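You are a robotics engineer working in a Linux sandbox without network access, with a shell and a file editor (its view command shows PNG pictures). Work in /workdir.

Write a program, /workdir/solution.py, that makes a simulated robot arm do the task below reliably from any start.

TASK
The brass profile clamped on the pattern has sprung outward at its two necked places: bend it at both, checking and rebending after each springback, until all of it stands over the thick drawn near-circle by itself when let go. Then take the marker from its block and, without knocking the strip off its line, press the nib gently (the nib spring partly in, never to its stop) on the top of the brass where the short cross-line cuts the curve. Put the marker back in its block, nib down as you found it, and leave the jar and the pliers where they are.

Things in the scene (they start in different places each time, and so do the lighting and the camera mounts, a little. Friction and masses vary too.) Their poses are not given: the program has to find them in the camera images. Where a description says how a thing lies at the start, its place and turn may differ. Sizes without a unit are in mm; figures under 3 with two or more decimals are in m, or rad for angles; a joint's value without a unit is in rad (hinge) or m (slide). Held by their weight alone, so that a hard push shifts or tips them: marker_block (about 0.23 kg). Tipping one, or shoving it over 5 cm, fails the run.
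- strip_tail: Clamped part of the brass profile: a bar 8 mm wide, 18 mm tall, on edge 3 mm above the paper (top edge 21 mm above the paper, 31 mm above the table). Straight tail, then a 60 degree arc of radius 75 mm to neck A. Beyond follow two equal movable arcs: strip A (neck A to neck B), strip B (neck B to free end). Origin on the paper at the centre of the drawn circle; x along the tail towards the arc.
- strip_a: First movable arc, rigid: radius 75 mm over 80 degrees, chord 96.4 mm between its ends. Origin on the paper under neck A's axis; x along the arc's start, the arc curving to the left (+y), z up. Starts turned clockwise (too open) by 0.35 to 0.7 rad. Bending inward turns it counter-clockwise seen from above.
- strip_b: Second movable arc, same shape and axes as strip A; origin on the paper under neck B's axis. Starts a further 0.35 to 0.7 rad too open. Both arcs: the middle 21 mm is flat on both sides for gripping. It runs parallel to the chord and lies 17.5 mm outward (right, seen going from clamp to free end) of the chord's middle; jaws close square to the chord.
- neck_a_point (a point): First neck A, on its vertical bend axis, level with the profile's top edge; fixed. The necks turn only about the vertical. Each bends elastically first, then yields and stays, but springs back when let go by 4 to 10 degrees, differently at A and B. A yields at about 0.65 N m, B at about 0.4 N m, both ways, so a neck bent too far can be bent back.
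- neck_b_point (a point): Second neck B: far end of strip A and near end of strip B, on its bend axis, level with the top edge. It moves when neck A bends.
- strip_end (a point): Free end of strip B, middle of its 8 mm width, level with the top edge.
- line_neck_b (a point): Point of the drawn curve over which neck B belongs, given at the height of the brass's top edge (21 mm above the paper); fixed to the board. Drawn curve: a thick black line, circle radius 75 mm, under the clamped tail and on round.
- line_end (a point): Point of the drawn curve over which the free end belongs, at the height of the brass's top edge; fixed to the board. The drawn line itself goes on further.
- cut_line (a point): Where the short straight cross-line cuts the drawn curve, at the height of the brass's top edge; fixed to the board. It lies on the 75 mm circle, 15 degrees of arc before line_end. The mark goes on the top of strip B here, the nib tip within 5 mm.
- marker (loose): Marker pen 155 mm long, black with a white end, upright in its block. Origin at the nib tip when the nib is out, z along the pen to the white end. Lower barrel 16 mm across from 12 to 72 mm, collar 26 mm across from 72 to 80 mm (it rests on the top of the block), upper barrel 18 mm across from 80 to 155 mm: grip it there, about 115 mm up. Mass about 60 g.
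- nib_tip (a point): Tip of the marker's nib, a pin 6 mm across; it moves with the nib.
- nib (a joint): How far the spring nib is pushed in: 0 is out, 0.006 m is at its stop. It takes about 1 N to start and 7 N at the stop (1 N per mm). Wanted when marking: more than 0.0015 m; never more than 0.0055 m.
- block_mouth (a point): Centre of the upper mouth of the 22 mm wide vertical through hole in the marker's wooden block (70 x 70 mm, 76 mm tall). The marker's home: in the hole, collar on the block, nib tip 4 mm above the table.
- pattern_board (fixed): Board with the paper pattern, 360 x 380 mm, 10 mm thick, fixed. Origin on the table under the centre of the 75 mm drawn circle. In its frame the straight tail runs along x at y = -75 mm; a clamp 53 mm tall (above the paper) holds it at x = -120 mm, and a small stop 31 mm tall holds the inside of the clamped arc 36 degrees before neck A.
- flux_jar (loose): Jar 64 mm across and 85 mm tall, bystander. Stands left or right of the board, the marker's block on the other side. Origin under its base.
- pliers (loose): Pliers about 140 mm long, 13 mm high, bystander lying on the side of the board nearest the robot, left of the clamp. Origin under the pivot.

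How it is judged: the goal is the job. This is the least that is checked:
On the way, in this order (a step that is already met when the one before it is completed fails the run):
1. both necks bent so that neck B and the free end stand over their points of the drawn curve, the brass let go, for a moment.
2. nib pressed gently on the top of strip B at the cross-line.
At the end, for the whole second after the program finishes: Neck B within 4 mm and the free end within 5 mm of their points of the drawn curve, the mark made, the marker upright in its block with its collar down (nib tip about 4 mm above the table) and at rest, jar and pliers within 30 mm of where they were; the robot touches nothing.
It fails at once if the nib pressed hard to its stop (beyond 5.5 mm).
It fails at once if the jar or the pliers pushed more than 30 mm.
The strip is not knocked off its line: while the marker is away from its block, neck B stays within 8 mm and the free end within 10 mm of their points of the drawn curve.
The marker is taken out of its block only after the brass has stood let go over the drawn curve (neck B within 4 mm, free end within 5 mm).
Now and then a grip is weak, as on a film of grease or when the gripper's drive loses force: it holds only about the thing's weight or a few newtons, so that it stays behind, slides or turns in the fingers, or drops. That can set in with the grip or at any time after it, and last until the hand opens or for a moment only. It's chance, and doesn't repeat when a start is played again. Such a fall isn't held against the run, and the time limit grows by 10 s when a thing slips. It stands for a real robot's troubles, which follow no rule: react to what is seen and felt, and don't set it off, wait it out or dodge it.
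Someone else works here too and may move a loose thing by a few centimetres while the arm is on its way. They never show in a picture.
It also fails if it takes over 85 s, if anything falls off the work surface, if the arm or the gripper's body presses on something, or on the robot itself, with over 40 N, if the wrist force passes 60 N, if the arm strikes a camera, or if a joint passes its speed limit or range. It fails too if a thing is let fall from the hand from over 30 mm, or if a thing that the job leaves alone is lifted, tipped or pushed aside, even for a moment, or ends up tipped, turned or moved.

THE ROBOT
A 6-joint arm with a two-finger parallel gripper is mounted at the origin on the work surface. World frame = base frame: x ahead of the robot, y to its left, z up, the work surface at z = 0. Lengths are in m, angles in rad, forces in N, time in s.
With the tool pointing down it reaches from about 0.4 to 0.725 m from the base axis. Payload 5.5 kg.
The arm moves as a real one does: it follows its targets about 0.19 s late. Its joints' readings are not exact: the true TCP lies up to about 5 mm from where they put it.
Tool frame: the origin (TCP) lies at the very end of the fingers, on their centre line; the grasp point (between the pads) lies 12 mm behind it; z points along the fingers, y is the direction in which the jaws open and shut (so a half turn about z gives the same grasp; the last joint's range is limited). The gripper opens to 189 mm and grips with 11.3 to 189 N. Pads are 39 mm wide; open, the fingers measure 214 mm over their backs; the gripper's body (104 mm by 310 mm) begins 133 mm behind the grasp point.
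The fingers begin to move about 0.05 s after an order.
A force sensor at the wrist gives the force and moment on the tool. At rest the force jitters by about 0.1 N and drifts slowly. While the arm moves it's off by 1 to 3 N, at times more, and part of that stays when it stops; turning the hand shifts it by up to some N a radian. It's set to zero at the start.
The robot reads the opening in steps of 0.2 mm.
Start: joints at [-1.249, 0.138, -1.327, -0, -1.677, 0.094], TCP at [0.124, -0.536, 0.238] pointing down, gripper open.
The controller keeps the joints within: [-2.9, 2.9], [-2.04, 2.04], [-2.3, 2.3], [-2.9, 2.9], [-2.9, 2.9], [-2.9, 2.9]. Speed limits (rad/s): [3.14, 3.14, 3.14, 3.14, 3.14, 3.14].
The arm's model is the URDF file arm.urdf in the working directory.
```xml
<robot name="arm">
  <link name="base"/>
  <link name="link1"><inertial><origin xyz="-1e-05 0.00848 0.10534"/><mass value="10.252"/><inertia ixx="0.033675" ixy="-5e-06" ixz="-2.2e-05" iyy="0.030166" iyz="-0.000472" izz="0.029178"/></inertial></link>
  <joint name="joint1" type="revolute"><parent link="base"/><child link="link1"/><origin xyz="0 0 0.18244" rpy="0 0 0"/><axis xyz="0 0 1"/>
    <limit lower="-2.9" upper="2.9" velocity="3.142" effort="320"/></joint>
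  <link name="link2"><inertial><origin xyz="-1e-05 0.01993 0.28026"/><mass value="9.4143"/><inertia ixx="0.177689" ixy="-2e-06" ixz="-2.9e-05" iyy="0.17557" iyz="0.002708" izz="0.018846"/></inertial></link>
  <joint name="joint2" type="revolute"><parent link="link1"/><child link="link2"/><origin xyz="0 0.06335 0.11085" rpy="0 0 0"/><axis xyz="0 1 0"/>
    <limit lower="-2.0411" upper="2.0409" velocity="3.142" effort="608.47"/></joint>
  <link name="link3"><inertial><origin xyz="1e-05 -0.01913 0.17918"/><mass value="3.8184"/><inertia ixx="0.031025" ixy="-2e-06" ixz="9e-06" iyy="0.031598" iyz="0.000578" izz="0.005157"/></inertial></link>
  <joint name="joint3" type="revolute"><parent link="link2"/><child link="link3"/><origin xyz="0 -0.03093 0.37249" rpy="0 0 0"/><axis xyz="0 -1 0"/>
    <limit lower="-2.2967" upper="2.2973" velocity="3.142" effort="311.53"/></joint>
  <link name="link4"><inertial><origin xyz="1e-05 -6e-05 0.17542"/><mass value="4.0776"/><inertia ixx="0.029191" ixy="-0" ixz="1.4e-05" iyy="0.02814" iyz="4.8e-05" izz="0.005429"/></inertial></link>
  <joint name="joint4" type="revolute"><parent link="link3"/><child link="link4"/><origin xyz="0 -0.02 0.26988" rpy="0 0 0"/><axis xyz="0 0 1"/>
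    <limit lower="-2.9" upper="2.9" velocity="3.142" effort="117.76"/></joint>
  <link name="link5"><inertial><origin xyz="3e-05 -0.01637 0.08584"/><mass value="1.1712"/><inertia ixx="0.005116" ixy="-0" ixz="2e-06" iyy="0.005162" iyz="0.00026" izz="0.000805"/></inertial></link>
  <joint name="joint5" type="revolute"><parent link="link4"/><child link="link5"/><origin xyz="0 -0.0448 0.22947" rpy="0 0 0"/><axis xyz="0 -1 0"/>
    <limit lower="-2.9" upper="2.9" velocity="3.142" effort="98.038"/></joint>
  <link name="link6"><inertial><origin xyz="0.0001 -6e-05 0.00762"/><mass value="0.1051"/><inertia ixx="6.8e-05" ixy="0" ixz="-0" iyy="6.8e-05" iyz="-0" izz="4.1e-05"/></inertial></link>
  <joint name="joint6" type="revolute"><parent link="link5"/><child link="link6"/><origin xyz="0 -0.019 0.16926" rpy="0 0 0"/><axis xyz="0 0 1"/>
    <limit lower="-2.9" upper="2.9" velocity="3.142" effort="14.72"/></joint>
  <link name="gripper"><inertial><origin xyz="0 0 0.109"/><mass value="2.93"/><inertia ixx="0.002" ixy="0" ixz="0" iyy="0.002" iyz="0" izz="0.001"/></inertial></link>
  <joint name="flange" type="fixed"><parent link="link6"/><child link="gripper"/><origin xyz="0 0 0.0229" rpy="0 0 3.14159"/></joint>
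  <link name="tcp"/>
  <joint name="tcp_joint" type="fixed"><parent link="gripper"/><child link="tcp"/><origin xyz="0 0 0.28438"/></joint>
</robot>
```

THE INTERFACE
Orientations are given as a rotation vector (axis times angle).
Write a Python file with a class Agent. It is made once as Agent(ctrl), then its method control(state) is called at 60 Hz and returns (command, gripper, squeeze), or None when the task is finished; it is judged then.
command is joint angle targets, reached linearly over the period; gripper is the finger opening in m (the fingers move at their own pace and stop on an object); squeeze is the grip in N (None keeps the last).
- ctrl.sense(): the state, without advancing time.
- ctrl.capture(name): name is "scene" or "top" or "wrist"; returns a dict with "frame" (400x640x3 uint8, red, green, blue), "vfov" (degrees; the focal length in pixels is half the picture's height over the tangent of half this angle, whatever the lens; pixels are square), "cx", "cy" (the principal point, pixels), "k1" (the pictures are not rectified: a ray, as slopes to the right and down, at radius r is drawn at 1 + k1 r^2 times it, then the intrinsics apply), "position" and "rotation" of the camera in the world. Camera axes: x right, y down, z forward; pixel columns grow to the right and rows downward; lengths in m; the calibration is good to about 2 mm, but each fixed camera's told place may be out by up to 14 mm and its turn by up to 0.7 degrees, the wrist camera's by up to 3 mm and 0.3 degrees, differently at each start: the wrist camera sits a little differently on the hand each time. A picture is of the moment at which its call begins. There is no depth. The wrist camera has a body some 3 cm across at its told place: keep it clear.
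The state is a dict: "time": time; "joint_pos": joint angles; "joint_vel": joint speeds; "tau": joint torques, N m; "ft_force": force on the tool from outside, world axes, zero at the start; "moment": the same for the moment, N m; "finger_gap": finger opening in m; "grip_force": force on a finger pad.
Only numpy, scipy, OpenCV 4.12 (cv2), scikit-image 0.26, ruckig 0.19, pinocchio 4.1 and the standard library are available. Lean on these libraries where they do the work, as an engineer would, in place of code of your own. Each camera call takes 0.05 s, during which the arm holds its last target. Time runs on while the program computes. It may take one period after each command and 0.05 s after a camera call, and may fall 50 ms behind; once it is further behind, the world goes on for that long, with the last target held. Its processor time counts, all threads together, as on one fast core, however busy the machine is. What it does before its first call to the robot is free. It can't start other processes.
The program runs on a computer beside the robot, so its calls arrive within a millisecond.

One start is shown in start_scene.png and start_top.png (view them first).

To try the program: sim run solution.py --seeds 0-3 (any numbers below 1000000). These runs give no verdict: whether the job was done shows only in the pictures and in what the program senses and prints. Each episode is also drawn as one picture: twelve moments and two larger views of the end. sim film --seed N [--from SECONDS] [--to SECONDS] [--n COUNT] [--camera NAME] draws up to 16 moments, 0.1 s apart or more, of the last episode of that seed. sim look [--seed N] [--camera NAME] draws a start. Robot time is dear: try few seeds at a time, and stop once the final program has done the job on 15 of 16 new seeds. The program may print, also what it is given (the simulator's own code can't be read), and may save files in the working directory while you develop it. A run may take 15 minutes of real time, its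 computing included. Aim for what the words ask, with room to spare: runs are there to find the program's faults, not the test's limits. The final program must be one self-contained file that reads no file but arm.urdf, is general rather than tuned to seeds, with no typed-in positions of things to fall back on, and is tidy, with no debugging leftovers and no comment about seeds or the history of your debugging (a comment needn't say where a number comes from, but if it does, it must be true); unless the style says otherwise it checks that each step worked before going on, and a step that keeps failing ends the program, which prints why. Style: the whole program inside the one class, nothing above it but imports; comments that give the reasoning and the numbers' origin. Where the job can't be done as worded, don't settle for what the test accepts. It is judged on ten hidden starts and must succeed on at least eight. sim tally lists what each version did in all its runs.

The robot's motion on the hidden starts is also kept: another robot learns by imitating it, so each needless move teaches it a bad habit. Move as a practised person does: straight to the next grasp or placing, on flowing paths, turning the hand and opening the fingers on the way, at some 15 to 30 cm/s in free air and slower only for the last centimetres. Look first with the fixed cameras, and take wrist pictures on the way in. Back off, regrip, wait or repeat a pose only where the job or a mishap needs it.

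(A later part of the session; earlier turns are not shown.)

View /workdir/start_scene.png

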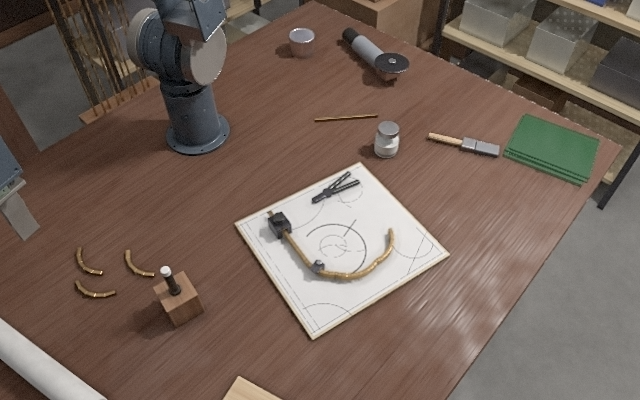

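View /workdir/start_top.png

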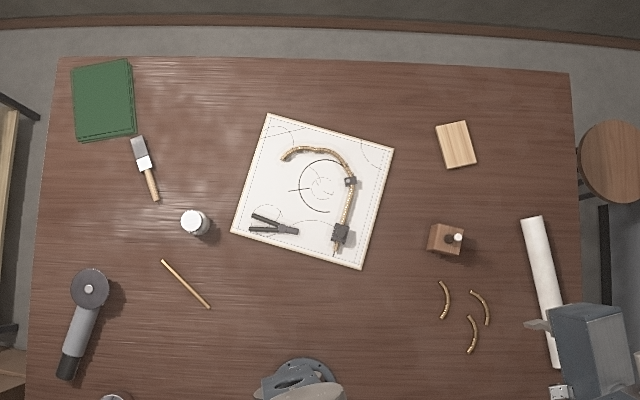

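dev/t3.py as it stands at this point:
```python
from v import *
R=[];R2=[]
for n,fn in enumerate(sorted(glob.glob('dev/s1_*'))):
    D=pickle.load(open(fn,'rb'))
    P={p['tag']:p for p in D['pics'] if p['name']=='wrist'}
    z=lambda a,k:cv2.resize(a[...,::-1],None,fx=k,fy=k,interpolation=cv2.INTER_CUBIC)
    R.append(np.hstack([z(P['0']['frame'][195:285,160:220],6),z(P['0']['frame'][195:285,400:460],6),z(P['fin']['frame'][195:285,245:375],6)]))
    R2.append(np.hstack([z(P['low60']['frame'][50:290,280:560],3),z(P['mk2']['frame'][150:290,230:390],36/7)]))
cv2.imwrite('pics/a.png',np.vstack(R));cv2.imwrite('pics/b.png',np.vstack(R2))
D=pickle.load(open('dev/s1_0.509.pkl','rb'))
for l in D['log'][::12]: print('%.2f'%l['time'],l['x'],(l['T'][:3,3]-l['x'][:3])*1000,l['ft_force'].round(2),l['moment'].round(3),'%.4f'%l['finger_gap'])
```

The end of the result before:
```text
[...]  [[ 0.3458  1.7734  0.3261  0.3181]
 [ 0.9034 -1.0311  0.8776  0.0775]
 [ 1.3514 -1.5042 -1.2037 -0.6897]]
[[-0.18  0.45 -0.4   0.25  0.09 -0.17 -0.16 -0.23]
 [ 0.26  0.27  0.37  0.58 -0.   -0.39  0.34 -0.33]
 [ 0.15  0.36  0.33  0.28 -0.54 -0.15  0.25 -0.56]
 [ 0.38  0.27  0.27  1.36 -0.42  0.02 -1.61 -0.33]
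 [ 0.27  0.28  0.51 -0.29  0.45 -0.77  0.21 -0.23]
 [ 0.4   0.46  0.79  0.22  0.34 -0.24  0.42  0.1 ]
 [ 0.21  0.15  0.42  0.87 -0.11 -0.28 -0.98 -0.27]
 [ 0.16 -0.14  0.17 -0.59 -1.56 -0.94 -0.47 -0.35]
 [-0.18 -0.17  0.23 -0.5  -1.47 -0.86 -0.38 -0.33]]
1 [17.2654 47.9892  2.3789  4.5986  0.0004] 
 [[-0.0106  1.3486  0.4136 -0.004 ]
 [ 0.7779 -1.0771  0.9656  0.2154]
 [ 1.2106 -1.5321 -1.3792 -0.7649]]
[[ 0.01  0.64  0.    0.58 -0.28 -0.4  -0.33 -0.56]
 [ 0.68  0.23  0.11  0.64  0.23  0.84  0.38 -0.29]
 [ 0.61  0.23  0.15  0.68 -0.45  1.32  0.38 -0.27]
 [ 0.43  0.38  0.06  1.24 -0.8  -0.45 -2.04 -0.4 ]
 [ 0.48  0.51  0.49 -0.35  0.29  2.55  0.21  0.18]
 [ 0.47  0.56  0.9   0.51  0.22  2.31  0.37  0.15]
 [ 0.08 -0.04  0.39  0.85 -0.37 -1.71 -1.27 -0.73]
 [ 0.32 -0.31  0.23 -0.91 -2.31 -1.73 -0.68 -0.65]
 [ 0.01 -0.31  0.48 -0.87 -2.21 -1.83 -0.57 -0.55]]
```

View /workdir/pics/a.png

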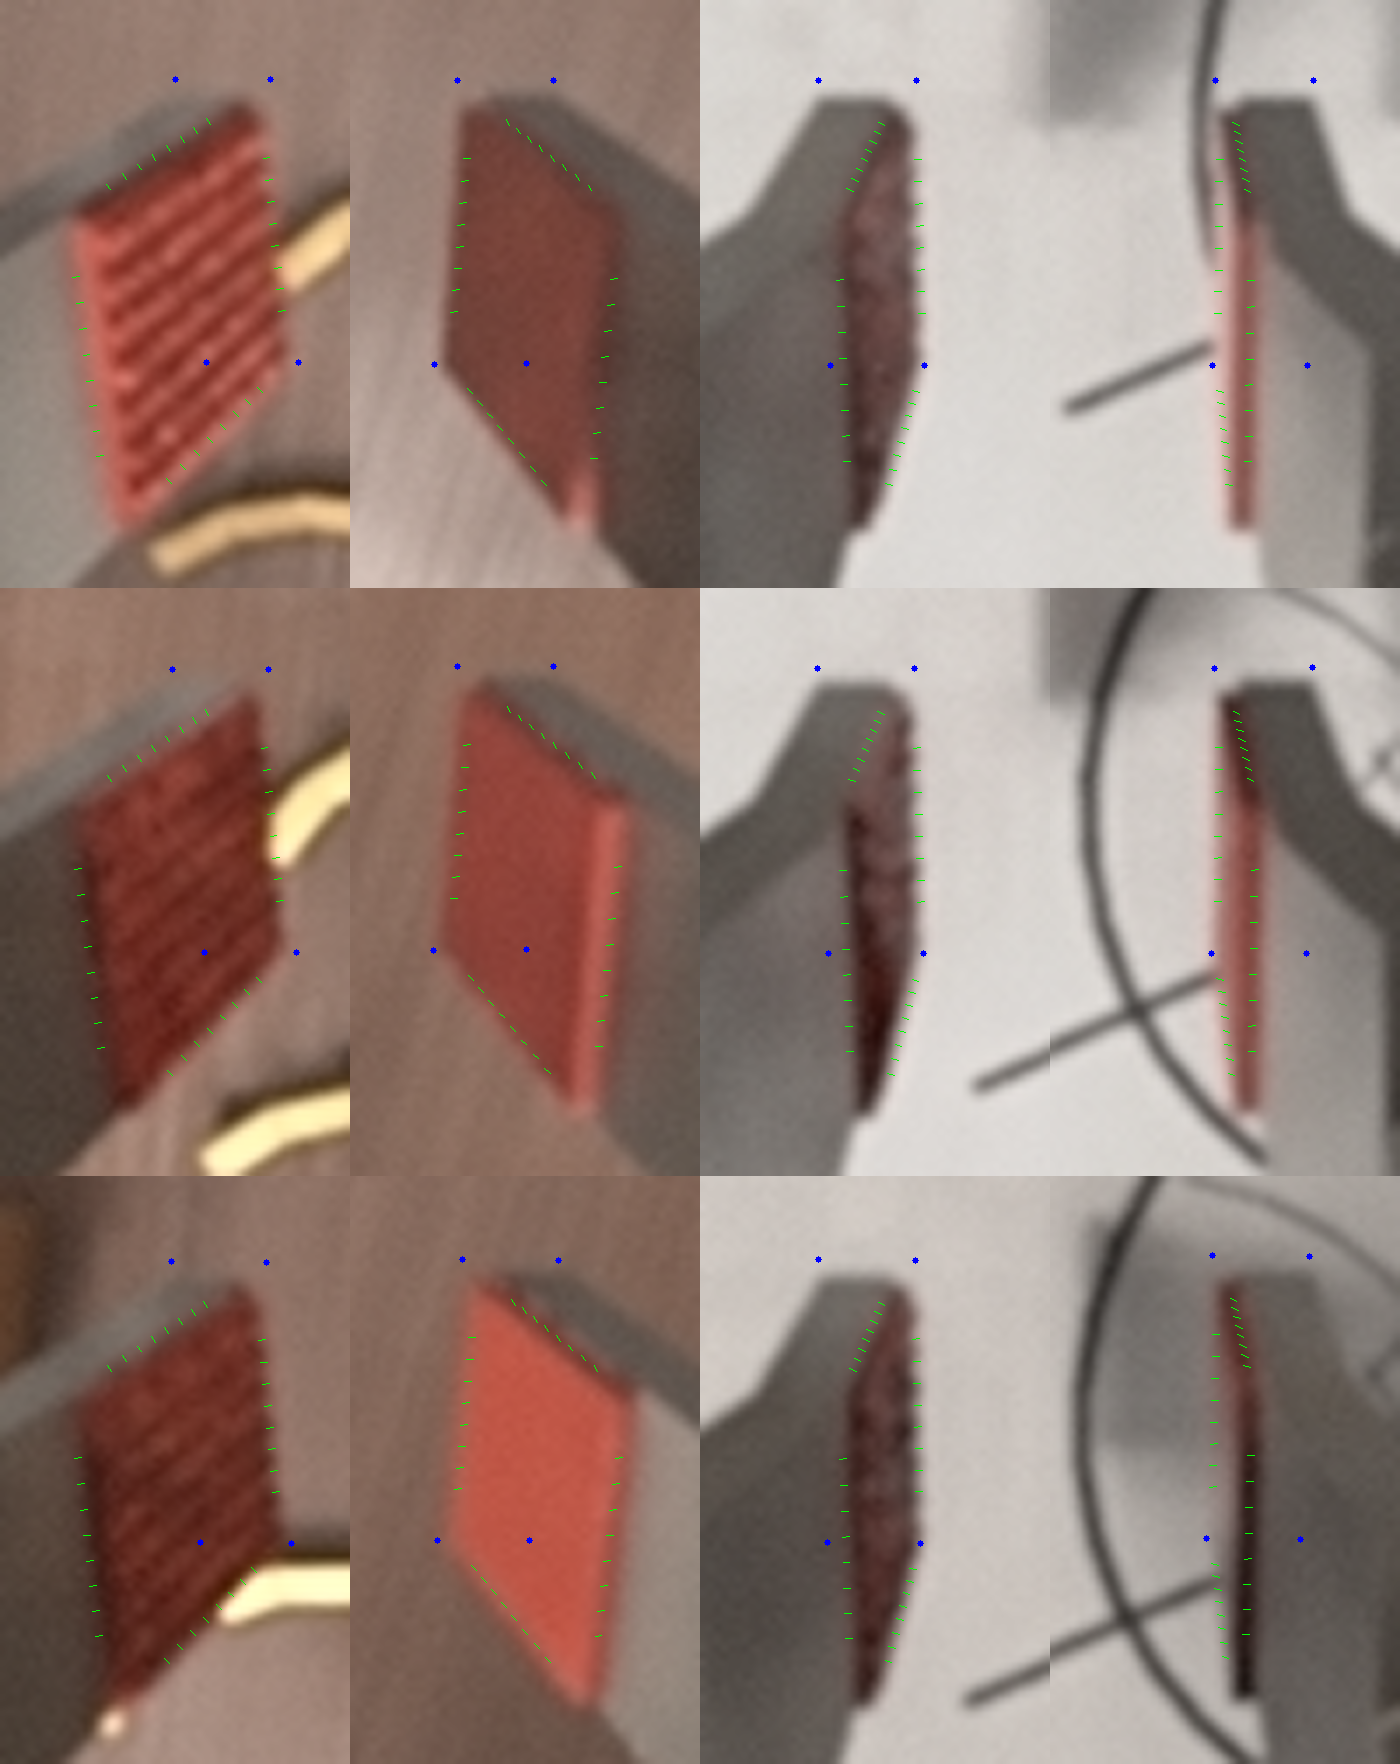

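```bash
cd /workdir; cat > solution.py <<'E'
import itertools
from types import SimpleNamespace

import cv2
import numpy as np
import pinocchio as pin
import ruckig
from scipy.spatial.transform import Rotation


class Agent:
    RADIUS = 0.075
    NECK_A, NECK_B, GRIP, CUT, END = np.radians([-30, 50, 90, 115, 130])
    PAPER, BRASS_TOP, BRASS_MID = 0.010, 0.021, 0.012
    BOARD_SIZE, BOARD_MIDDLE = np.array([0.36, 0.38]), np.array([-0.02, 0.03])
    BORDER_X, BORDER_Y = (-0.1854, 0.1472), -0.1481
    BLOCK_TOP, PEN_LENGTH, PEN_HOME, PEN_GRIP = 0.076, 0.155, 0.004, 0.103
    PERIOD, LAG, CRUISE = 1 / 60, 0.19, 0.27

    class Failed(Exception):
        pass

    def __init__(self, ctrl):
        cv2.setNumThreads(1)
        self.ctrl = ctrl
        self.model = pin.buildModelFromUrdf("arm.urdf")
        self.data = self.model.createData()
        self.tcp = self.model.getFrameId("tcp")
        self.state = ctrl.sense()
        self.q = np.array(self.state["joint_pos"])
        self.base = self.pose()
        self.legs = []
        self.gap, self.squeeze = self.state["finger_gap"], 50.0
        self.force = np.zeros(3)
        self.mount = np.zeros(4)
        self.script = self.job()

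    def control(self, state):
        self.state = state
        self.force += 0.4 * (state["ft_force"] - self.force)
        try:
            next(self.script)
        except StopIteration:
            return None
        except self.Failed as why:
            print(f"Stopped at {self.now:.1f} s: {why}")
            return None
        self.q = self.solve(self.target(self.now + self.PERIOD), self.q)
        return self.q, self.gap, self.squeeze

    # ---------------------------------------------------------------- job
    def job(self):
        yield from self.survey()
        yield from self.reach_strip()
        yield from self.shape_strip()
        yield from self.fetch_pen()
        yield from self.mark()
        yield from self.return_pen()

    def survey(self):
        top = self.look("top")
        self.board = self.find_board(top)
        yield
        self.necks = self.search_necks(top, np.full(2, -0.525), 0.25)
        yield
        self.home = self.find_pen(top, self.board[:2], 0.6, 0.003)
        if self.home is None:
            raise self.Failed("no marker")
        yield
        self.calibrate_mount()
        print('survey', self.board, self.necks, self.home, self.mount)
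        yield

    def reach_strip(self):
        self.gap = 0.06
        grip = self.grip_pose(self.necks)
        arrive = self.move(self.at_height(grip, self.goal[2]))
        yield from self.until(arrive - 0.75)
        self.move(self.at_height(self.goal, 0.05))
        yield from self.until(arrive - 0.05)
        yield from self.see_brass(0.035, 0.15)
        low = self.move(self.at_height(self.grip_pose(self.necks), 0.05), 0.1)
        yield from self.until(max(low, self.done - 0.2))
        yield from self.see_brass(0.004, 0.03)
        self.move(self.grip_pose(self.necks), 0.08)
        yield from self.settle()

    def shape_strip(self):
        spring = np.radians([5.0, 5.0])
        for attempt in range(6):
            wrong = np.abs(self.necks) > np.radians(0.4)
            way = -np.sign(self.necks) * wrong
            held = np.where(wrong, way * spring, self.necks)
            eased = held - way * (spring if attempt else np.radians(7.0))
            yield from self.bend(held, eased)
            self.necks = eased
            yield from self.see_brass(0.0, 0.1)
            back = way * (held - self.necks)
            print('pass', self.now, np.degrees(held), np.degrees(self.necks), np.degrees(back), self.misfit())
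            spring = np.where((back > np.radians(3)) & (back < np.radians(12)), back, spring)
            if np.all(self.misfit() < [0.0015, 0.002]):
                return
            self.move(self.grip_pose(self.necks), 0.08)
            self.gap = 0.03
            yield from self.until(self.done)
        raise self.Failed("brass")

    def bend(self, held, eased):
        zero = self.force.copy()
        yield from self.close(50.0)
        print('closed', self.state['finger_gap'], self.force - zero)
        for start, stop in ((self.necks, held), (held, eased)):
            path = lambda s, a=start, b=stop: self.grip_pose(a + s * (b - a))
            t0, t1 = self.now, self.follow(path, 0.07, 0.3)
            while self.now < t1 + (0.35 if stop is held else 0.1):
                s = np.clip((self.now - self.LAG - t0) / (t1 - t0), 0, 1)
                a, b = self.on_board(self.arc(start + s * (stop - start), np.array([self.NECK_A, self.NECK_B])), 0)
                chord = (b - a) / np.linalg.norm(b - a)
                load = self.force - zero
                self.base[:3] += 1e-4 * self.PERIOD * (chord * (load @ chord) + [0, 0, load[2]])
                yield
        self.gap = 0.056
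        yield from self.until(self.now + 0.4)

    def fetch_pen(self):
        yaw = self.board[3] + self.CUT - np.pi / 2
        hover = np.r_[self.home, self.board[2] + 0.175, yaw, 0]
        up = self.move(self.at_height(self.goal, hover[2]))
        yield from self.until(self.now + 0.35)
        self.gap = 0.11
        arrive = self.move(hover, end=up + 0.5)
        yield from self.until(arrive - 0.65)
        for k in range(3):
            cam = self.look("wrist")
            found = self.find_pen(cam, self.home, 0.08, 0.0015)
            print('pen', self.now, found)
            if found is not None:
                self.home = found
                self.move(np.r_[self.home, self.goal[2:]], 0.15)
            if k == 0:
                yield from self.until(self.done)
            if k == 1:
                self.move(self.at_height(self.goal, self.board[2] - self.PAPER + self.PEN_HOME + self.PEN_GRIP), 0.15)
                self.gap = 0.07
                yield from self.until(self.done - 0.1)
        yield from self.settle()
        yield from self.close(40.0)
        print('closed', self.state['finger_gap'], self.force)
        self.look('wrist')
        self.picked = self.goal
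        up = self.move(self.at_height(self.goal, self.goal[2] + 0.095), 0.2)
        yield from self.settle()
        self.look('wrist'); self.look('scene'); self.look('top')

    def mark(self):
        spot = self.on_board(self.arc(self.necks, np.array([self.CUT])), self.BRASS_TOP)[0]
        arrive = self.move(np.r_[spot[:2], self.goal[2:]])
        yield from self.until(arrive - 0.3)
        self.move(self.at_height(self.goal, spot[2] + self.PEN_GRIP + 0.008), 0.15)
        yield from self.until(arrive + 0.1)
        yield from self.see_brass(0.006, 0.0)
        spot = self.on_board(self.arc(self.necks, np.array([self.CUT])), self.BRASS_TOP)[0]
        self.move(np.r_[spot[:2], spot[2] + self.PEN_GRIP + 0.008, self.goal[3:]], 0.1)
        yield from self.settle()
        zero = self.force[2]
        t0 = self.now
        steady = 0
        while steady < 15 and self.now < t0 + 4:
            push = self.force[2] - zero
            self.base[2] -= self.PERIOD * np.clip(2.5e-3 * (4.3 - push), -0.01, 0.01)
            steady = steady + 1 if abs(push - 4.3) < 0.7 else 0
            yield
        print('pressed', self.now, push, self.pose()[2] - spot[2] - self.PEN_GRIP)
        self.look('wrist'); self.look('scene')

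    def return_pen(self):
        up = self.move(self.at_height(self.goal, self.picked[2] + 0.095), 0.2)
        yield from self.until(self.now + 0.3)
        arrive = self.move(self.at_height(self.picked, self.goal[2]))
        for dt in (0.7, 0.35, 0):
            yield from self.until(arrive - dt)
            self.look('wrist')
        yield from self.until(arrive + 0.1)
        self.move(self.picked, 0.1)
        yield from self.settle()
        print('in', self.force)
        self.gap = 0.07
        yield from self.until(self.now + 0.2)
        self.move(self.at_height(self.goal, self.goal[2] + 0.08))
        yield from self.settle()
        self.look('wrist')

    def close(self, squeeze):
        self.gap, self.squeeze = 0.0, squeeze
        give_up = self.now + 1.2
        gaps = []
        while self.now < give_up:
            yield
            gaps.append(self.state["finger_gap"])
            if len(gaps) > 8 and gaps[-6] - gaps[-1] < 0.0003:
                return

    # ------------------------------------------------------------- motion
    @property
    def now(self):
        return self.state["time"]

    @property
    def goal(self):
        return self.target(np.inf)

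    @property
    def done(self):
        return max([self.now] + [leg.end for leg in self.legs])

    @staticmethod
    def at_height(pose, z):
        return np.r_[pose[:2], z, pose[3:]]

    def hand(self, q=None):
        pin.framesForwardKinematics(self.model, self.data, np.asarray(self.state["joint_pos"] if q is None else q))
        return self.data.oMf[self.tcp].copy()

    def pose(self):
        hand = self.hand()
        jaw, x = hand.rotation[:, 1], hand.rotation[:, 0]
        return np.r_[hand.translation, np.arctan2(jaw[0], -jaw[1]), np.arctan2(-x[2], -hand.rotation[2, 2])]

    def solve(self, pose, q):
        wanted = Rotation.from_euler("xyz", [np.pi, pose[4], pose[3]]).as_matrix()
        for _ in range(3):
            hand = self.hand(q)
            error = np.r_[pose[:3] - hand.translation, pin.log3(wanted @ hand.rotation.T)]
            jac = pin.computeFrameJacobian(self.model, self.data, q, self.tcp, pin.LOCAL_WORLD_ALIGNED)
            q = q + np.linalg.solve(jac.T @ jac + 1e-5 * np.eye(6), jac.T @ error)
        return q

    def target(self, time):
        pose = self.base.copy()
        for leg in self.legs:
            share = 1.0 if time >= leg.end else leg.timing.at_time(max(0.0, time - leg.start))[0][0]
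            pose += leg.path(share) - leg.origin
        return pose

    def follow(self, path, speed, accel=0.7, end=0.0):
        steps = np.diff([path(s) for s in np.linspace(0, 1, 5)], axis=0)
        length = max(np.linalg.norm(steps[:, :3], axis=1).sum(), 0.17 * speed / self.CRUISE * np.abs(steps[:, 3:]).sum(), 1e-4)
        plan = ruckig.InputParameter(1)
        plan.target_position = [1.0]
        plan.max_velocity, plan.max_acceleration, plan.max_jerk = [speed / length], [accel / length], [8 * accel / length]
        plan.minimum_duration = max(0.0, end - self.now)
        timing = ruckig.Trajectory(1)
        ruckig.Ruckig(1).calculate(plan, timing)
        for leg in self.legs:
            if leg.end <= self.now:
                self.base += leg.path(1.0) - leg.origin
        self.legs = [leg for leg in self.legs if leg.end > self.now]
        self.legs.append(SimpleNamespace(path=path, origin=path(0.0), timing=timing, start=self.now, end=self.now + timing.duration))
        return self.now + timing.duration

    def move(self, pose, speed=CRUISE, end=0.0):
        shift = pose - self.goal
        return self.follow(lambda s: s * shift, speed, end=end)

    def until(self, time):
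        while self.now < time:
            yield

    def settle(self):
        yield from self.until(self.done + self.LAG)

    # ----------------------------------------------------------- geometry
    @staticmethod
    def turn(points, angle):
        c, s = np.cos(angle), np.sin(angle)
        return np.stack([c * points[..., 0] - s * points[..., 1], s * points[..., 0] + c * points[..., 1]], -1)

    @staticmethod
    def polar(radius, angle):
        return np.stack([radius * np.cos(angle), radius * np.sin(angle)], -1)

    def arc(self, necks, angles):
        points = self.polar(self.RADIUS, angles)
        for place, bend in ((self.NECK_B, necks[1]), (self.NECK_A, necks[0])):
            pivot = self.polar(self.RADIUS, place)
            points = pivot + self.turn(points - pivot, bend * (angles > place))
        return points

    def on_board(self, points, height, board=None):
        board = self.board if board is None else board
        return self.lift(points, height) @ Rotation.from_euler("zxy", board[3:]).as_matrix().T + board[:3]

    @staticmethod
    def lift(points, height):
        return np.concatenate([points, np.full(points.shape[:-1] + (1,), height)], -1)

    def grip_pose(self, necks):
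        yaw = necks.sum()
        point = self.arc(necks, np.array([self.GRIP]))[0] - self.polar(0.001, self.GRIP + yaw)
        point = self.board[:2] + self.turn(point, self.board[3])
        return np.r_[point, self.board[2] + 0.006, self.board[3] + yaw, 0]

    def misfit(self):
        places = np.array([self.NECK_B, self.END])
        return np.linalg.norm(self.arc(self.necks, places) - self.polar(self.RADIUS, places), axis=1)

    # ------------------------------------------------------------- vision
    def look(self, name):
        self.state = self.ctrl.sense()
        hand, gap = self.hand(), self.state["finger_gap"]
        shot = self.ctrl.capture(name)
        self.state = self.ctrl.sense()
        return self.camera(shot, hand if name == "wrist" else None, gap)

    def camera(self, shot, hand, gap):
        image = shot["frame"].astype(np.float32)
        cam = SimpleNamespace(
            image=image, hand=hand, gap=gap, k1=shot["k1"], centre=np.array([shot["cx"], shot["cy"]]),
            focal=len(image) / 2 / np.tan(np.radians(shot["vfov"]) / 2), place=np.array(shot["position"]),
            axes=Rotation.from_rotvec(shot["rotation"]).as_matrix(), clear=np.ones(image.shape[:2], np.float32))
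        if hand is not None:
            cam.place += hand.rotation @ self.mount[:3]
            cam.axes = pin.exp3(hand.rotation[:, 2] * self.mount[3]) @ cam.axes
            for side in (-1, 1):
                finger = [[x, side * (gap / 2 + y), z] for x in (-0.022, 0.022)
                          for y, z in ((-0.001, 0.002), (0.015, 0.002), (-0.001, -0.095), (0.025, -0.095))]
                outline = cv2.convexHull(self.project(cam, self.from_hand(cam, finger)).round().astype(np.int32))
                cv2.fillConvexPoly(cam.clear, outline, 0)
            cam.clear[264:] = 0
        return cam

    @staticmethod
    def from_hand(cam, points):
        return np.asarray(points) @ cam.hand.rotation.T + cam.hand.translation

    @staticmethod
    def project(cam, points):
        local = (points - cam.place) @ cam.axes
        slope = np.clip(local[..., :2] / np.maximum(local[..., 2:], 1e-3), -1.4, 1.4)
        return slope * (1 + cam.k1 * (slope ** 2).sum(-1, keepdims=True)) * cam.focal + cam.centre

    @staticmethod
    def sample(image, pixels):
        return cv2.remap(image, np.ascontiguousarray(pixels, np.float32).reshape(len(pixels), -1, 2), None,
                         cv2.INTER_LINEAR).reshape(pixels.shape[:-1] + image.shape[2:])

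    @staticmethod
    def grid(middle, reach, step):
        ticks = step * np.arange(-round(reach / step), round(reach / step) + 1)
        return middle + np.stack(np.meshgrid(ticks, ticks, indexing="ij"), -1)

    @staticmethod
    def peak(profiles, ticks):
        best, height = profiles.argmax(1), profiles.max(1)
        weight = np.maximum(profiles - height[:, None] / 2, 0) * (np.abs(np.arange(len(ticks)) - best[:, None]) < 5)
        return weight @ ticks / (weight.sum(1) + 1e-9), height * (best > 0) * (best < len(ticks) - 1)

    def fit(self, cam, model, guess, spread, feature, probe, windows):
        x = guess.copy()
        for window in windows:
            points, ahead = model(x)
            pixels = self.project(cam, points)
            along = self.project(cam, ahead) - pixels
            normal = along[:, ::-1] * [-1, 1] / (np.linalg.norm(along, axis=1, keepdims=True) + 1e-9)
            ticks = np.arange(-window, window + 0.1, 0.5)
            rays = pixels[:, None] + ticks[:, None] * normal[:, None]
            offset, good = probe(self.sample(feature, rays), ticks)
            good &= self.sample(cam.clear, (pixels + offset[:, None] * normal)[:, None])[:, 0] > 0.99
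            slopes = np.stack([((self.project(cam, model(x + d)[0]) - pixels) * normal).sum(1) * 100
                               for d in np.diag(spread / 100)], 1)
            step = np.zeros(len(x))
            for scale in (window, 1.5, 0.7, 0.5):
                weight = good / (1 + ((slopes @ step - offset) / scale) ** 2) ** 2
                step = np.linalg.solve(slopes.T * weight @ slopes + np.eye(len(x)),
                                       slopes.T * weight @ offset + (guess - x) / spread)
            x = x + step * spread
        return x, good & (np.abs(slopes @ step - offset) < 1.2)

    def calibrate_mount(self):
        cam = self.look("wrist")
        half = cam.gap / 2
        ring = np.array([[17.5, 0, -4], [-17.5, 0, -4], [-17.5, 0, -47.7], [-17.5, 2.6, -47.7], [17.5, 2.6, -47.7], [17.5, 2.6, -4]]) / 1000 + [0, half, 0]
        shares = np.linspace(0.2, 0.8, 8)[:, None]
        edges = [(ring[i] * [1, s, 1], (ring[i + 1] - ring[i]) * [1, s, 1], s) for s in (-1, 1) for i in (0, 1, 3, 4)]
        points = np.vstack([a + shares * d for a, d, s in edges])
        ahead = np.vstack([a + (shares + 0.01 * s) * d for a, d, s in edges])
        eye = cam.hand.actInv(cam.place)

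        def model(mount):
            return [self.from_hand(cam, eye + (p - eye - mount[:3]) @ pin.exp3(np.array([0, 0, mount[3]]))) for p in (points, ahead)]

        def falling_edge(profiles, ticks):
            offset, height = self.peak(profiles[:, :-2] - profiles[:, 2:], ticks[1:-1])
            return offset, height > 0.1
        red = cam.image @ np.float32([1, -2, 1]) / np.sqrt(cam.image.sum(2) + 30)
        cam.clear[:] = 1
        self.mount, good = self.fit(cam, model, np.zeros(4), np.array([0.002, 0.002, 0.001, 0.002]), red, falling_edge, (8, 5, 4))
        if good.mean() < 0.4:
            raise self.Failed("the finger pads were not found in the wrist picture")

    def find_board(self, cam):
        step = 0.006
        cells = self.grid(np.array([0.55, 0.0]), 0.45, step)
        white = self.sample(cam.image.min(2), self.project(cam, self.lift(cells, self.PAPER)))
        around = self.grid(0, 0.27, step)
        best = []
        for yaw in np.arange(-0.76, 0.77, 0.04):
            outside = (np.abs(self.turn(around, -yaw)) - self.BOARD_SIZE / 2).max(-1)
            rim = np.float32(-outside / step * np.exp(-(outside / step) ** 2 / 2))
            _, score, _, (j, i) = cv2.minMaxLoc(cv2.matchTemplate(white, rim - rim.mean(), cv2.TM_CCORR))
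            best.append((score, yaw, *cells[i + len(around) // 2, j + len(around) // 2]))
        _, yaw, *middle = max(best)
        return np.r_[middle - self.turn(self.BOARD_MIDDLE, yaw), self.PAPER, yaw, 0, 0]

    def search_necks(self, cam, guess, reach):
        yellow = cv2.GaussianBlur(cam.image[..., 1] - cam.image[..., 2], (0, 0), 1.5)
        trials = self.grid(guess, reach, max(0.015, reach / 12)).reshape(-1, 2)
        points = self.arc(trials.T[..., None], np.linspace(self.NECK_A + 0.1, self.END - 0.05, 30))
        score = self.sample(yellow * cam.clear, self.project(cam, self.on_board(points, self.BRASS_MID))).mean(1)
        return trials[score.argmax()]

    def pattern(self):
        ring = np.radians(np.linspace(-20, 198, 80))
        lines = [(self.polar(0.05, self.CUT), self.polar(0.1, self.CUT), 20),
                 ((-0.16, self.BORDER_Y), (0.12, self.BORDER_Y), 25)]
        lines += [((x, -0.12), (x, 0.18), 25) for x in self.BORDER_X]
        points = [self.polar(self.RADIUS, ring)] + [np.linspace(a, b, n) for a, b, n in lines]
        ahead = [self.polar(self.RADIUS, ring + 0.01)] + [np.linspace(a, b, n) + np.subtract(b, a) / 100 for a, b, n in lines]
        return np.vstack(points), np.vstack(ahead)

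    def see_brass(self, board_reach, neck_reach, cam=None):
        cam = cam or self.look("wrist")
        grey, yellow = cam.image[..., 1], cam.image[..., 1] - cam.image[..., 2]
        paper = cv2.morphologyEx(grey, cv2.MORPH_CLOSE, np.ones((5, 5)))
        plain = cv2.dilate(yellow / (grey + 10), np.ones((5, 5))) < 0.15
        ink = (1 - grey / (paper + 1)) * plain
        points, ahead = self.pattern()
        board = self.board.copy()
        if board_reach:
            shifts = self.grid(0, board_reach, 0.002).reshape(-1, 1, 2)
            pixels = self.project(cam, self.on_board(points[::2], 0) + self.lift(shifts, 0))
            board[:2] += shifts[self.sample(cv2.GaussianBlur(ink, (0, 0), 1.5) * cam.clear, pixels).sum(1).argmax(), 0]
            yield

        def dark_line(profiles, ticks):
            offset, height = self.peak(profiles, ticks)
            return offset, height > 0.07
        board[4:] = 0
        board, good = self.fit(cam, lambda b: (self.on_board(points, 0, b), self.on_board(ahead, 0, b)), board,
                               np.array([0.004, 0.004, 0.002, 0.03, 0.003, 0.003]), ink, dark_line, (5, 3, 3))
        n = good.sum()
        if good.sum() < 30:
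            raise self.Failed("pattern not seen")
        self.board = board
        yield
        if neck_reach:
            necks = self.search_necks(cam, self.necks, neck_reach)
            yield
            places = np.radians(np.r_[-24:46:2, 56:127:2])

            def band(profiles, ticks):
                slope = profiles[:, 2:] - profiles[:, :-2]
                (rise, up), (fall, down) = self.peak(slope, ticks[1:-1]), self.peak(-slope, ticks[1:-1])
                return (rise + fall) / 2, (np.minimum(up, down) > 6) & (fall - rise > 4)
            cam.clear = cv2.erode(cam.clear, np.ones((7, 7)))
            self.necks, good = self.fit(
                cam, lambda k: [self.on_board(self.arc(k, places + d), self.BRASS_MID) for d in (0, 0.01)],
                necks, np.full(2, 0.1), yellow, band, (12, 10))
            print('see', round(self.now, 2), (self.board[:3] * 1000).round(1), np.degrees(self.board[3:]).round(2), n, np.degrees(self.necks).round(2), good[:35].sum(), good[35:].sum())
        else:
            print('see', round(self.now, 2), (self.board[:3] * 1000).round(1), np.degrees(self.board[3:]).round(2), n)

    def find_pen(self, cam, middle, reach, step):
        cells = self.grid(middle, reach, step)
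        table = self.board[2] - self.PAPER
        cap = self.sample(cam.image[..., 2], self.project(cam, self.lift(cells, table + 0.157)))
        block = self.sample(cam.image, self.project(cam, self.lift(cells, table + 0.078)))
        distance = np.linalg.norm(self.grid(0, 0.033, step), axis=-1)

        def ring(image, inner, outer):
            kernel = np.float32((distance >= inner) & (distance <= outer))
            return cv2.filter2D(image, -1, kernel / kernel.sum())
        cap = np.log(cap + 10)
        rim = cv2.dilate(cv2.blur(cap, (2, 2)), np.uint8(np.abs(distance - 0.016) < step / 2))
        white = ring(cap, 0, 0.007) - (rim + ring(cap, 0.013, 0.019)) / 2
        wood = np.clip(block[..., 0] - block[..., 2], 0, None)
        collar = (ring(wood, 0.019, 0.031) - ring(wood, 0, 0.011)) / 40
        score = np.clip(white, 0, None) * np.clip(collar, 0, None)
        best = np.unravel_index(score.argmax(), score.shape)
        self.dbg = (score.max(), white[best], collar[best], np.max(score * (np.linalg.norm(cells - cells[best], axis=-1) > .03)))
        print('findpen', np.round(self.dbg, 2))
        if score.max() < 0.08:
            return None
        near = np.linalg.norm(cells - cells[best], axis=-1) < 0.005
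        weight = np.clip(white - 0.7 * white[near].max(), 0, None) * near
        return (cells * weight[..., None]).sum((0, 1)) / weight.sum()
E
cat > dev/off.py <<'E'
import sys,pickle,glob,time,numpy as np,cv2
sys.path.insert(0,'/workdir'); np.set_printoptions(precision=4,suppress=True,linewidth=170)
from solution import Agent
class Fake:
    def __init__(s,p): s.p=p
    def sense(s): return s.p['st']
    def capture(s,n): return s.p
def run(g):
    t=time.process_time(); m=0
    try:
        while True:
            next(g); m=max(m,time.process_time()-t); t=time.process_time()
    except StopIteration as e: return e.value
def T(f,*a):
    t=time.process_time(); r=f(*a); print('  [%s %.0f ms]'%(getattr(f,'__name__',''),1000*(time.process_time()-t))); return r
E
cat > dev/t8.py <<'E'
from off import *
for fn in sorted(glob.glob('dev/s1_*')):
    D=pickle.load(open(fn,'rb')); P=D['pics']; c=Fake(P[0]); A=Agent(c)
    top=A.look('top'); A.board=T(A.find_board,top); A.necks=T(A.search_necks,top,np.full(2,-.525),.25); h=T(A.find_pen,top,A.board[:2],.6,.003)
    c.p=P[2]; T(A.calibrate_mount); print(A.board,A.necks,h,A.mount*1000)
    for i in range(5,12):
        c.p=P[i]; T(run,A.see_brass(.035 if i==5 else .004,.15 if i==5 else .03))
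    for i in range(14,18):
        c.p=P[i]; print(T(A.find_pen,A.look('wrist'),h,.08,.0015))
E
OMP_NUM_THREADS=1 OPENBLAS_NUM_THREADS=1 python dev/t8.py
```

```text
  [find_board 348 ms]
  [search_necks 29 ms]
findpen [0.43 0.77 0.56 0.12]
  [find_pen 365 ms]
  [calibrate_mount 13 ms]
[0.4764 0.0618 0.01   0.32   0.     0.    ] [-0.5042 -0.4417] [ 0.4353 -0.2763] [0.3941 1.4898 0.4718 0.4186]
see 3.21 [485.5  44.9   9.4] [18.74 -0.02  0.06] 148 [-26.65 -29.13] 24 36
  [run 59 ms]
see 4.22 [485.7  44.5   9.8] [18.76 -0.04  0.09] 157 [-26.23 -29.14] 30 36
  [run 26 ms]
see 4.59 [486.1  44.5   9.9] [18.75 -0.05  0.12] 159 [-26.13 -29.41] 26 36
  [run 23 ms]
see 5.56 [486.4  44.5  10. ] [18.74 -0.06  0.13] 147 [-25.98 -29.74] 19 32
  [run 24 ms]
see 6.16 [486.4  44.5  10.1] [18.74 -0.06  0.13] 147 [-26.27 -29.11] 34 9
  [run 24 ms]
see 6.91 [486.3  44.4   9.8] [18.8  -0.03  0.1 ] 146 [-26.04 -29.57] 14 36
  [run 25 ms]
see 8.26 [486.3  44.    9.1] [18.75 -0.01  0.07] 84 [-25.92 -29.76] 0 13
  [run 28 ms]
findpen [0.01 0.25 0.06 0.01]
  [find_pen 39 ms]
None
findpen [0.01 0.12 0.07 0.01]
  [find_pen 38 ms]
None
findpen [0.32 0.61 0.52 0.02]
  [find_pen 47 ms]
[ 0.4439 -0.2911]
findpen [0.25 0.5  0.51 0.04]
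  [find_pen 46 ms]
[ 0.4439 -0.2915]
  [find_board 304 ms]
  [search_necks 6 ms]
findpen [0.63 0.92 0.69 0.1 ]
  [find_pen 272 ms]
  [calibrate_mount 12 ms]
[ 0.5063  0.0158  0.01   -0.12    0.      0.    ] [-0.6917 -0.6292] [ 0.4973 -0.3046] [ 0.7999 -0.9709  0.1929  0.4279]
see 3.19 [494.8  15.5  10.3] [-7.26 -0.01  0.05] 138 [-36.07 -39.82] 35 36
  [run 33 ms]
see 4.19 [495.   15.2  10.6] [-7.22 -0.02  0.05] 156 [-36.   -39.54] 35 36
  [run 18 ms]
see 4.56 [495.1  15.2  10.8] [-7.25 -0.01  0.07] 159 [-35.83 -39.88] 35 36
  [run 19 ms]
see 5.51 [495.1  15.1  10.8] [-7.25 -0.03  0.07] 145 [-35.71 -40.25] 35 36
  [run 20 ms]
see 6.11 [495.1  15.1  10.9] [-7.27 -0.03  0.05] 140 [-35.73 -39.48] 35 9
  [run 22 ms]
see 6.86 [494.8  15.   10.6] [-7.23  0.01  0.09] 146 [-35.96 -38.96] 35 13
  [run 18 ms]
see 8.21 [494.5  14.1   9.8] [-7.22  0.04  0.05] 106 [-36.62 -38.93] 6 34
  [run 21 ms]
findpen [0.97 1.05 0.92 0.04]
  [find_pen 31 ms]
[ 0.4872 -0.3002]
findpen [0.05 0.18 0.25 0.01]
  [find_pen 29 ms]
None
findpen [0.56 0.87 0.64 0.02]
  [find_pen 30 ms]
[ 0.487  -0.3025]
findpen [0.31 0.43 0.71 0.03]
  [find_pen 30 ms]
[ 0.4872 -0.3039]
  [find_board 291 ms]
  [search_necks 5 ms]
findpen [0.77 0.99 0.78 0.09]
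  [find_pen 205 ms]
  [calibrate_mount 11 ms]
[ 0.5868  0.0112  0.01   -0.04    0.      0.    ] [-0.5667 -0.6292] [ 0.4051 -0.4235] [ 1.5173 -1.0163 -0.9255 -0.3549]
see 3.13 [566.3  13.1  11. ] [-3.02 -0.02  0.09] 131 [-32.15 -35.45] 35 36
  [run 31 ms]
see 4.15 [566.   12.5  11.3] [-3.01 -0.02  0.11] 152 [-31.81 -35.62] 35 36
  [run 15 ms]
see 4.52 [566.5  12.6  11. ] [-3.04 -0.04  0.15] 155 [-31.67 -35.96] 35 35
  [run 15 ms]
see 5.48 [567.1  12.7  11.8] [-3.03 -0.06  0.17] 143 [-31.46 -36.44] 35 34
  [run 14 ms]
see 6.08 [567.1  12.7  11.8] [-3.03 -0.06  0.18] 142 [-31.54 -36.79] 35 8
  [run 14 ms]
see 6.83 [567.   11.8  11.4] [-2.67 -0.04  0.11] 130 [-31.71 -35.79] 27 4
  [run 15 ms]
see 8.2 [567.1  11.4  10.1] [-3.03 -0.05  0.04] 101 [-32.18 -35.41] 27 36
  [run 15 ms]
findpen [0.02 0.05 0.33 0.01]
  [find_pen 29 ms]
None
findpen [0.03 0.09 0.29 0.02]
  [find_pen 32 ms]
None
findpen [0.86 0.88 0.98 0.02]
  [find_pen 30 ms]
[ 0.3949 -0.4193]
findpen [0.76 0.69 1.11 0.03]
  [find_pen 31 ms]
[ 0.3959 -0.4198]
```

```bash
cd /workdir; cat > dev/t9.py <<'E'
from off import *
rows=[]
for fn in sorted(glob.glob('dev/s1_*')):
    D=pickle.load(open(fn,'rb')); P=D['pics']; c=Fake(P[0]); A=Agent(c)
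    top=A.look('top'); A.board=A.find_board(top); A.necks=A.search_necks(top,np.full(2,-.525),.25)
    c.p=P[2]; A.calibrate_mount(); c.p=P[5]; run(A.see_brass(.035,.15)); c.p=P[6]; run(A.see_brass(.004,.03)); nk=A.necks.copy()
    for i in (6,8,11):
        c.p=P[i]; run(A.see_brass(.004,0)); cam=A.look('wrist')
        s=np.radians(np.arange(-90,135,.5)); r=np.arange(-.02,.0201,.0004)
        C=A.arc(nk,s); Tn=A.arc(nk,s+1e-5)-C; Tn/=np.linalg.norm(Tn,axis=1)[:,None]; N=Tn[:,::-1]*[1,-1]
        px=A.project(cam,A.on_board(C[None]+r[:,None,None]*N[None],.021))
        im=A.sample(cam.image,px); y=np.clip((im[...,1]-im[...,2])*2.5,0,255)
        im=np.hstack([im[...,::-1],np.repeat(y[...,None],3,2)]).astype(np.uint8); im=cv2.resize(im,None,fx=2,fy=2)
        eye=cam.place-A.board[:3]; e=A.turn(eye[:2],-A.board[3]); sh=((e-C)*N).sum(1)*.018/(eye[2]-.003)
        for k in range(0,len(s),4):
            for o in (-.004+min(0,sh[k]),.004+max(0,sh[k])):
                for dx in (0,2*len(s)): cv2.circle(im,(2*k+dx,int(round((o+.02)/.0002+.5))),1,(0,0,255),-1)
        rows.append(im)
cv2.imwrite('pics/a.png',np.vstack(rows))
E
python dev/t9.py >/dev/null
```

View /workdir/pics/a.png

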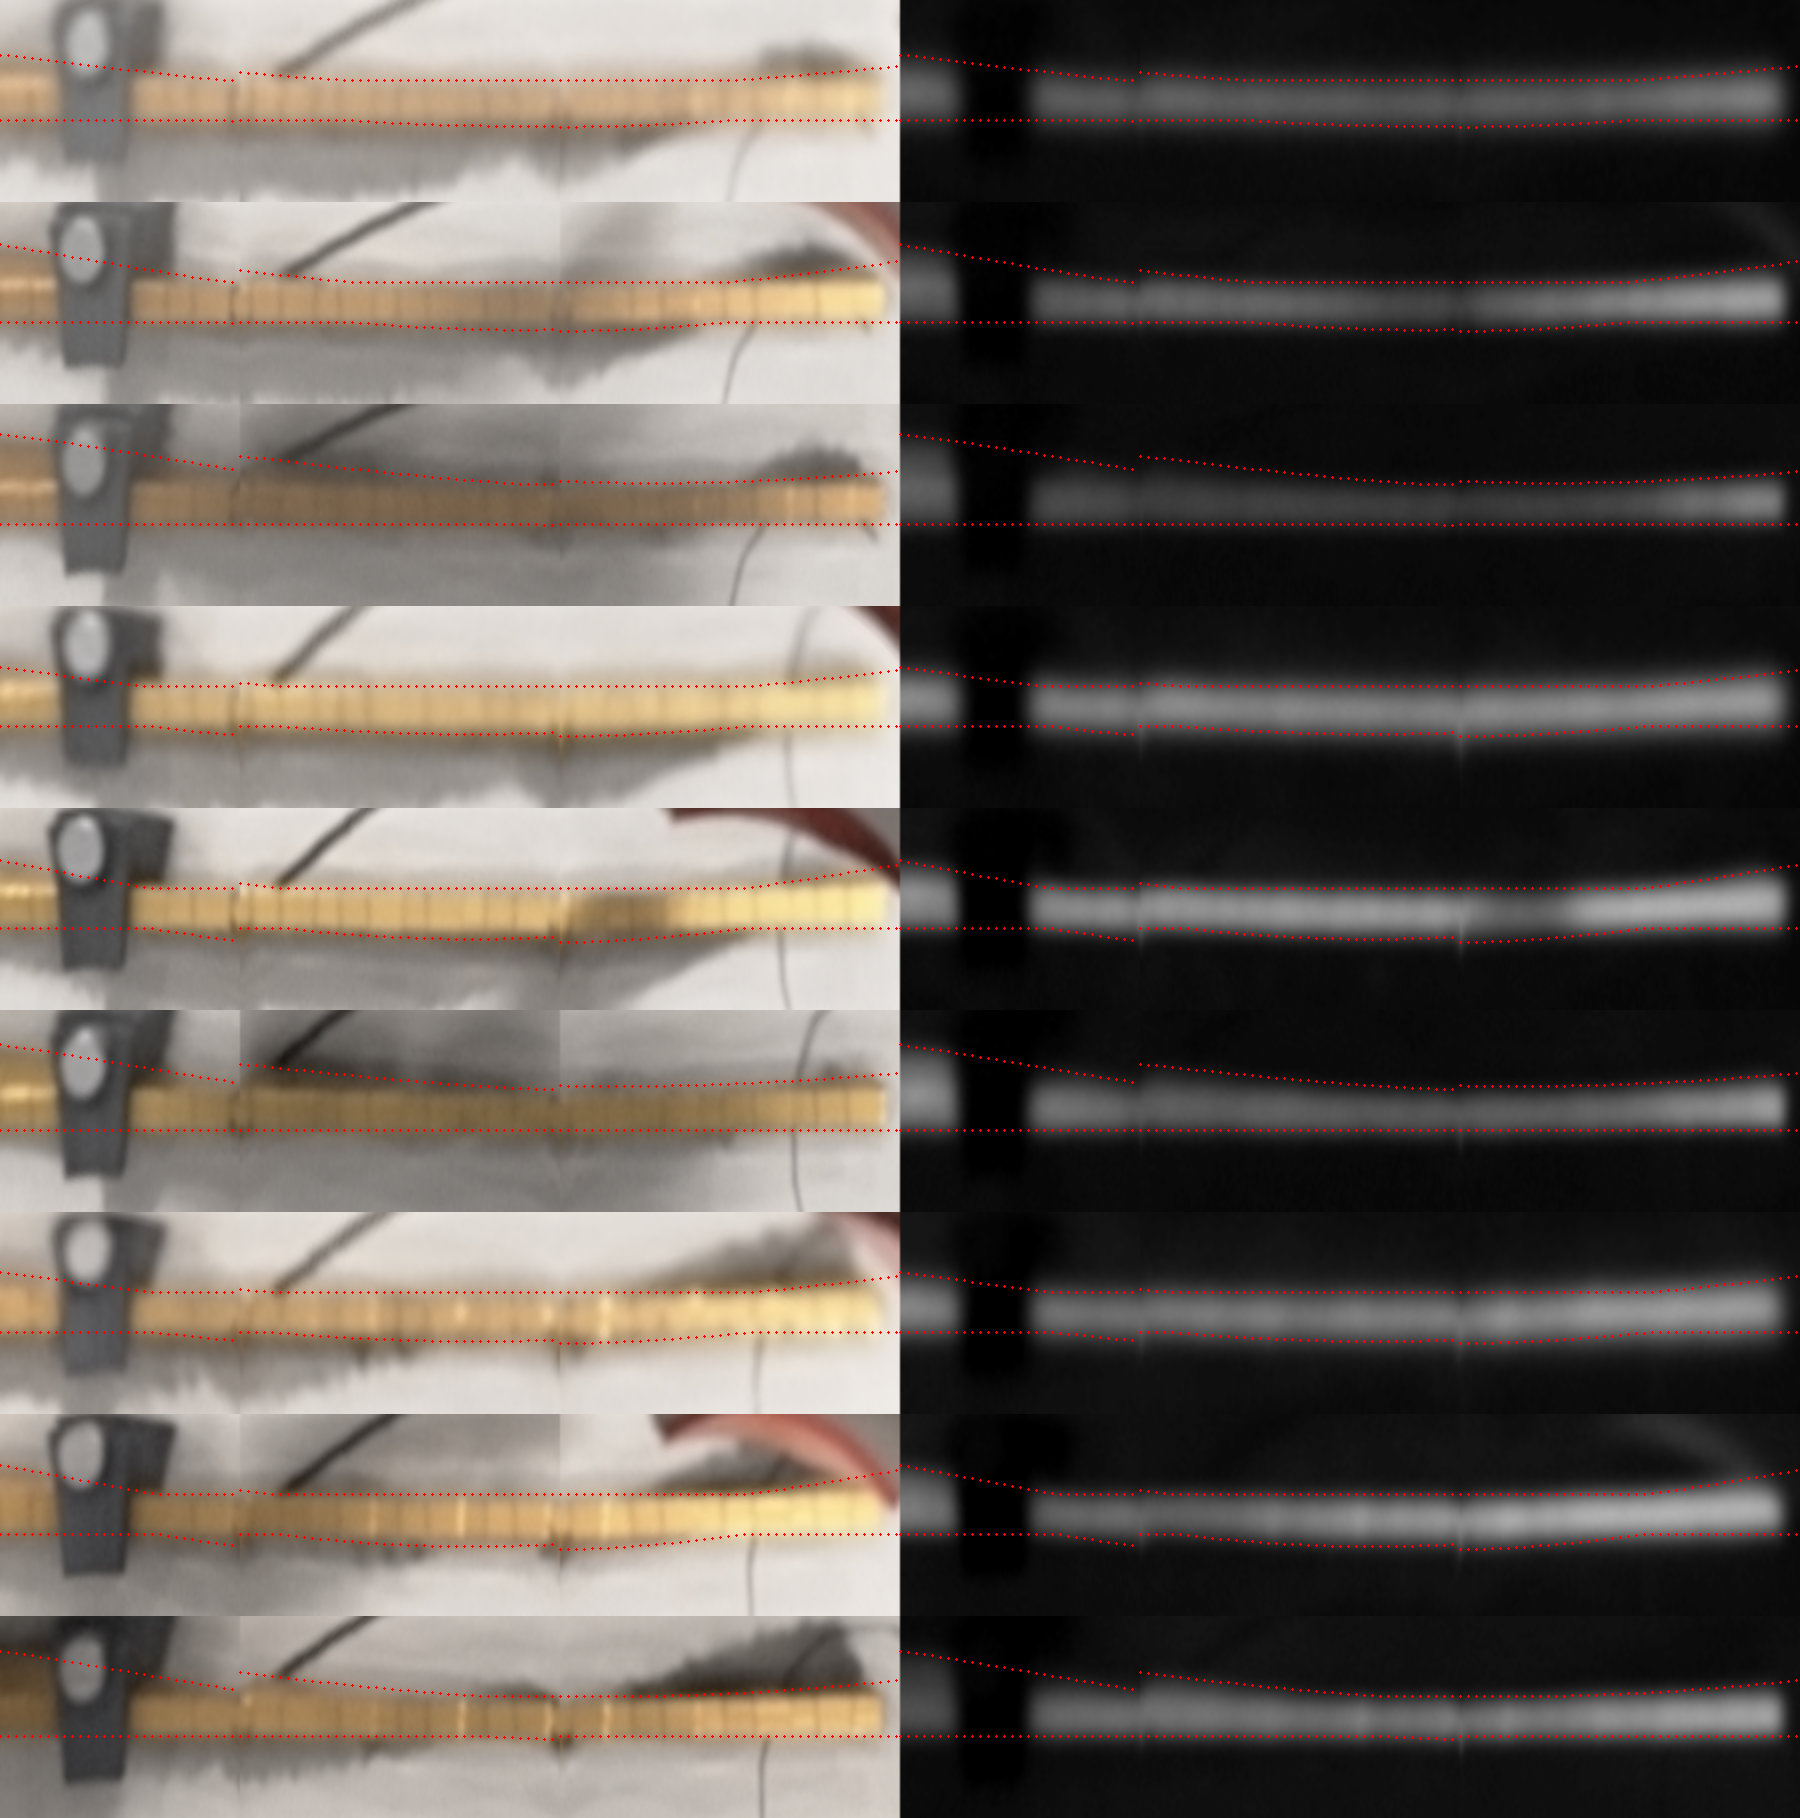

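```bash
cd /workdir; sed -i 's/(np.minimum(up, down) > 6)/(np.minimum(up, down) > 2.5)/' solution.py; cat > dev/t10.py <<'E'
from off import *
import io,contextlib
for H in (.012,.015,.017,.018,.019,.021):
  Agent.BRASS_MID=H; o=[]
  for fn in sorted(glob.glob('dev/s1_*')):
   with contextlib.redirect_stdout(io.StringIO()):
    D=pickle.load(open(fn,'rb')); P=D['pics']; c=Fake(P[0]); A=Agent(c)
    top=A.look('top'); A.board=A.find_board(top); A.necks=A.search_necks(top,np.full(2,-.525),.25)
    c.p=P[2]; A.calibrate_mount(); c.p=P[5]; run(A.see_brass(.035,.15)); r=[]
    for i in (5,6,7,8,11,14):
        c.p=P[i]; run(A.see_brass(.006,.03)); r.append(np.degrees(A.necks))
    o.append(r)
  o=np.array(o); print(H,o.std(1).ravel(), (o-o.mean(1,keepdims=True)).mean(0).ravel().round(2))
E
python dev/t10.py
```

```text
0.012 [0.3278 0.4239 0.3405 0.5593 0.2843 0.8231] [-0.17  0.18  0.13  0.18  0.26 -0.11  0.4  -0.48 -0.43  0.82 -0.18 -0.59]
0.015 [0.1717 0.368  0.2102 0.2897 0.1584 0.4769] [-0.11  0.15  0.06  0.04  0.14 -0.13  0.22 -0.36 -0.28  0.39 -0.02 -0.1 ]
0.017 [0.1479 0.387  0.1147 0.2532 0.0781 0.3199] [-0.06  0.12 -0.   -0.02  0.05 -0.11  0.1  -0.28 -0.16  0.04  0.07  0.25]
0.018 [0.1695 0.4263 0.0758 0.2959 0.0841 0.3162] [-0.06  0.14 -0.04 -0.05 -0.01 -0.11  0.05 -0.24 -0.08 -0.15  0.13  0.4 ]
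0.019 [0.234  0.4332 0.0664 0.3877 0.116  0.3046] [-0.04  0.13 -0.08 -0.06 -0.05 -0.12 -0.02 -0.19 -0.01 -0.33  0.19  0.57]
0.021 [0.3335 0.5834 0.1289 0.5797 0.2228 0.3859] [-0.    0.11 -0.13 -0.14 -0.14 -0.12 -0.15 -0.1   0.12 -0.65  0.31  0.89]
```

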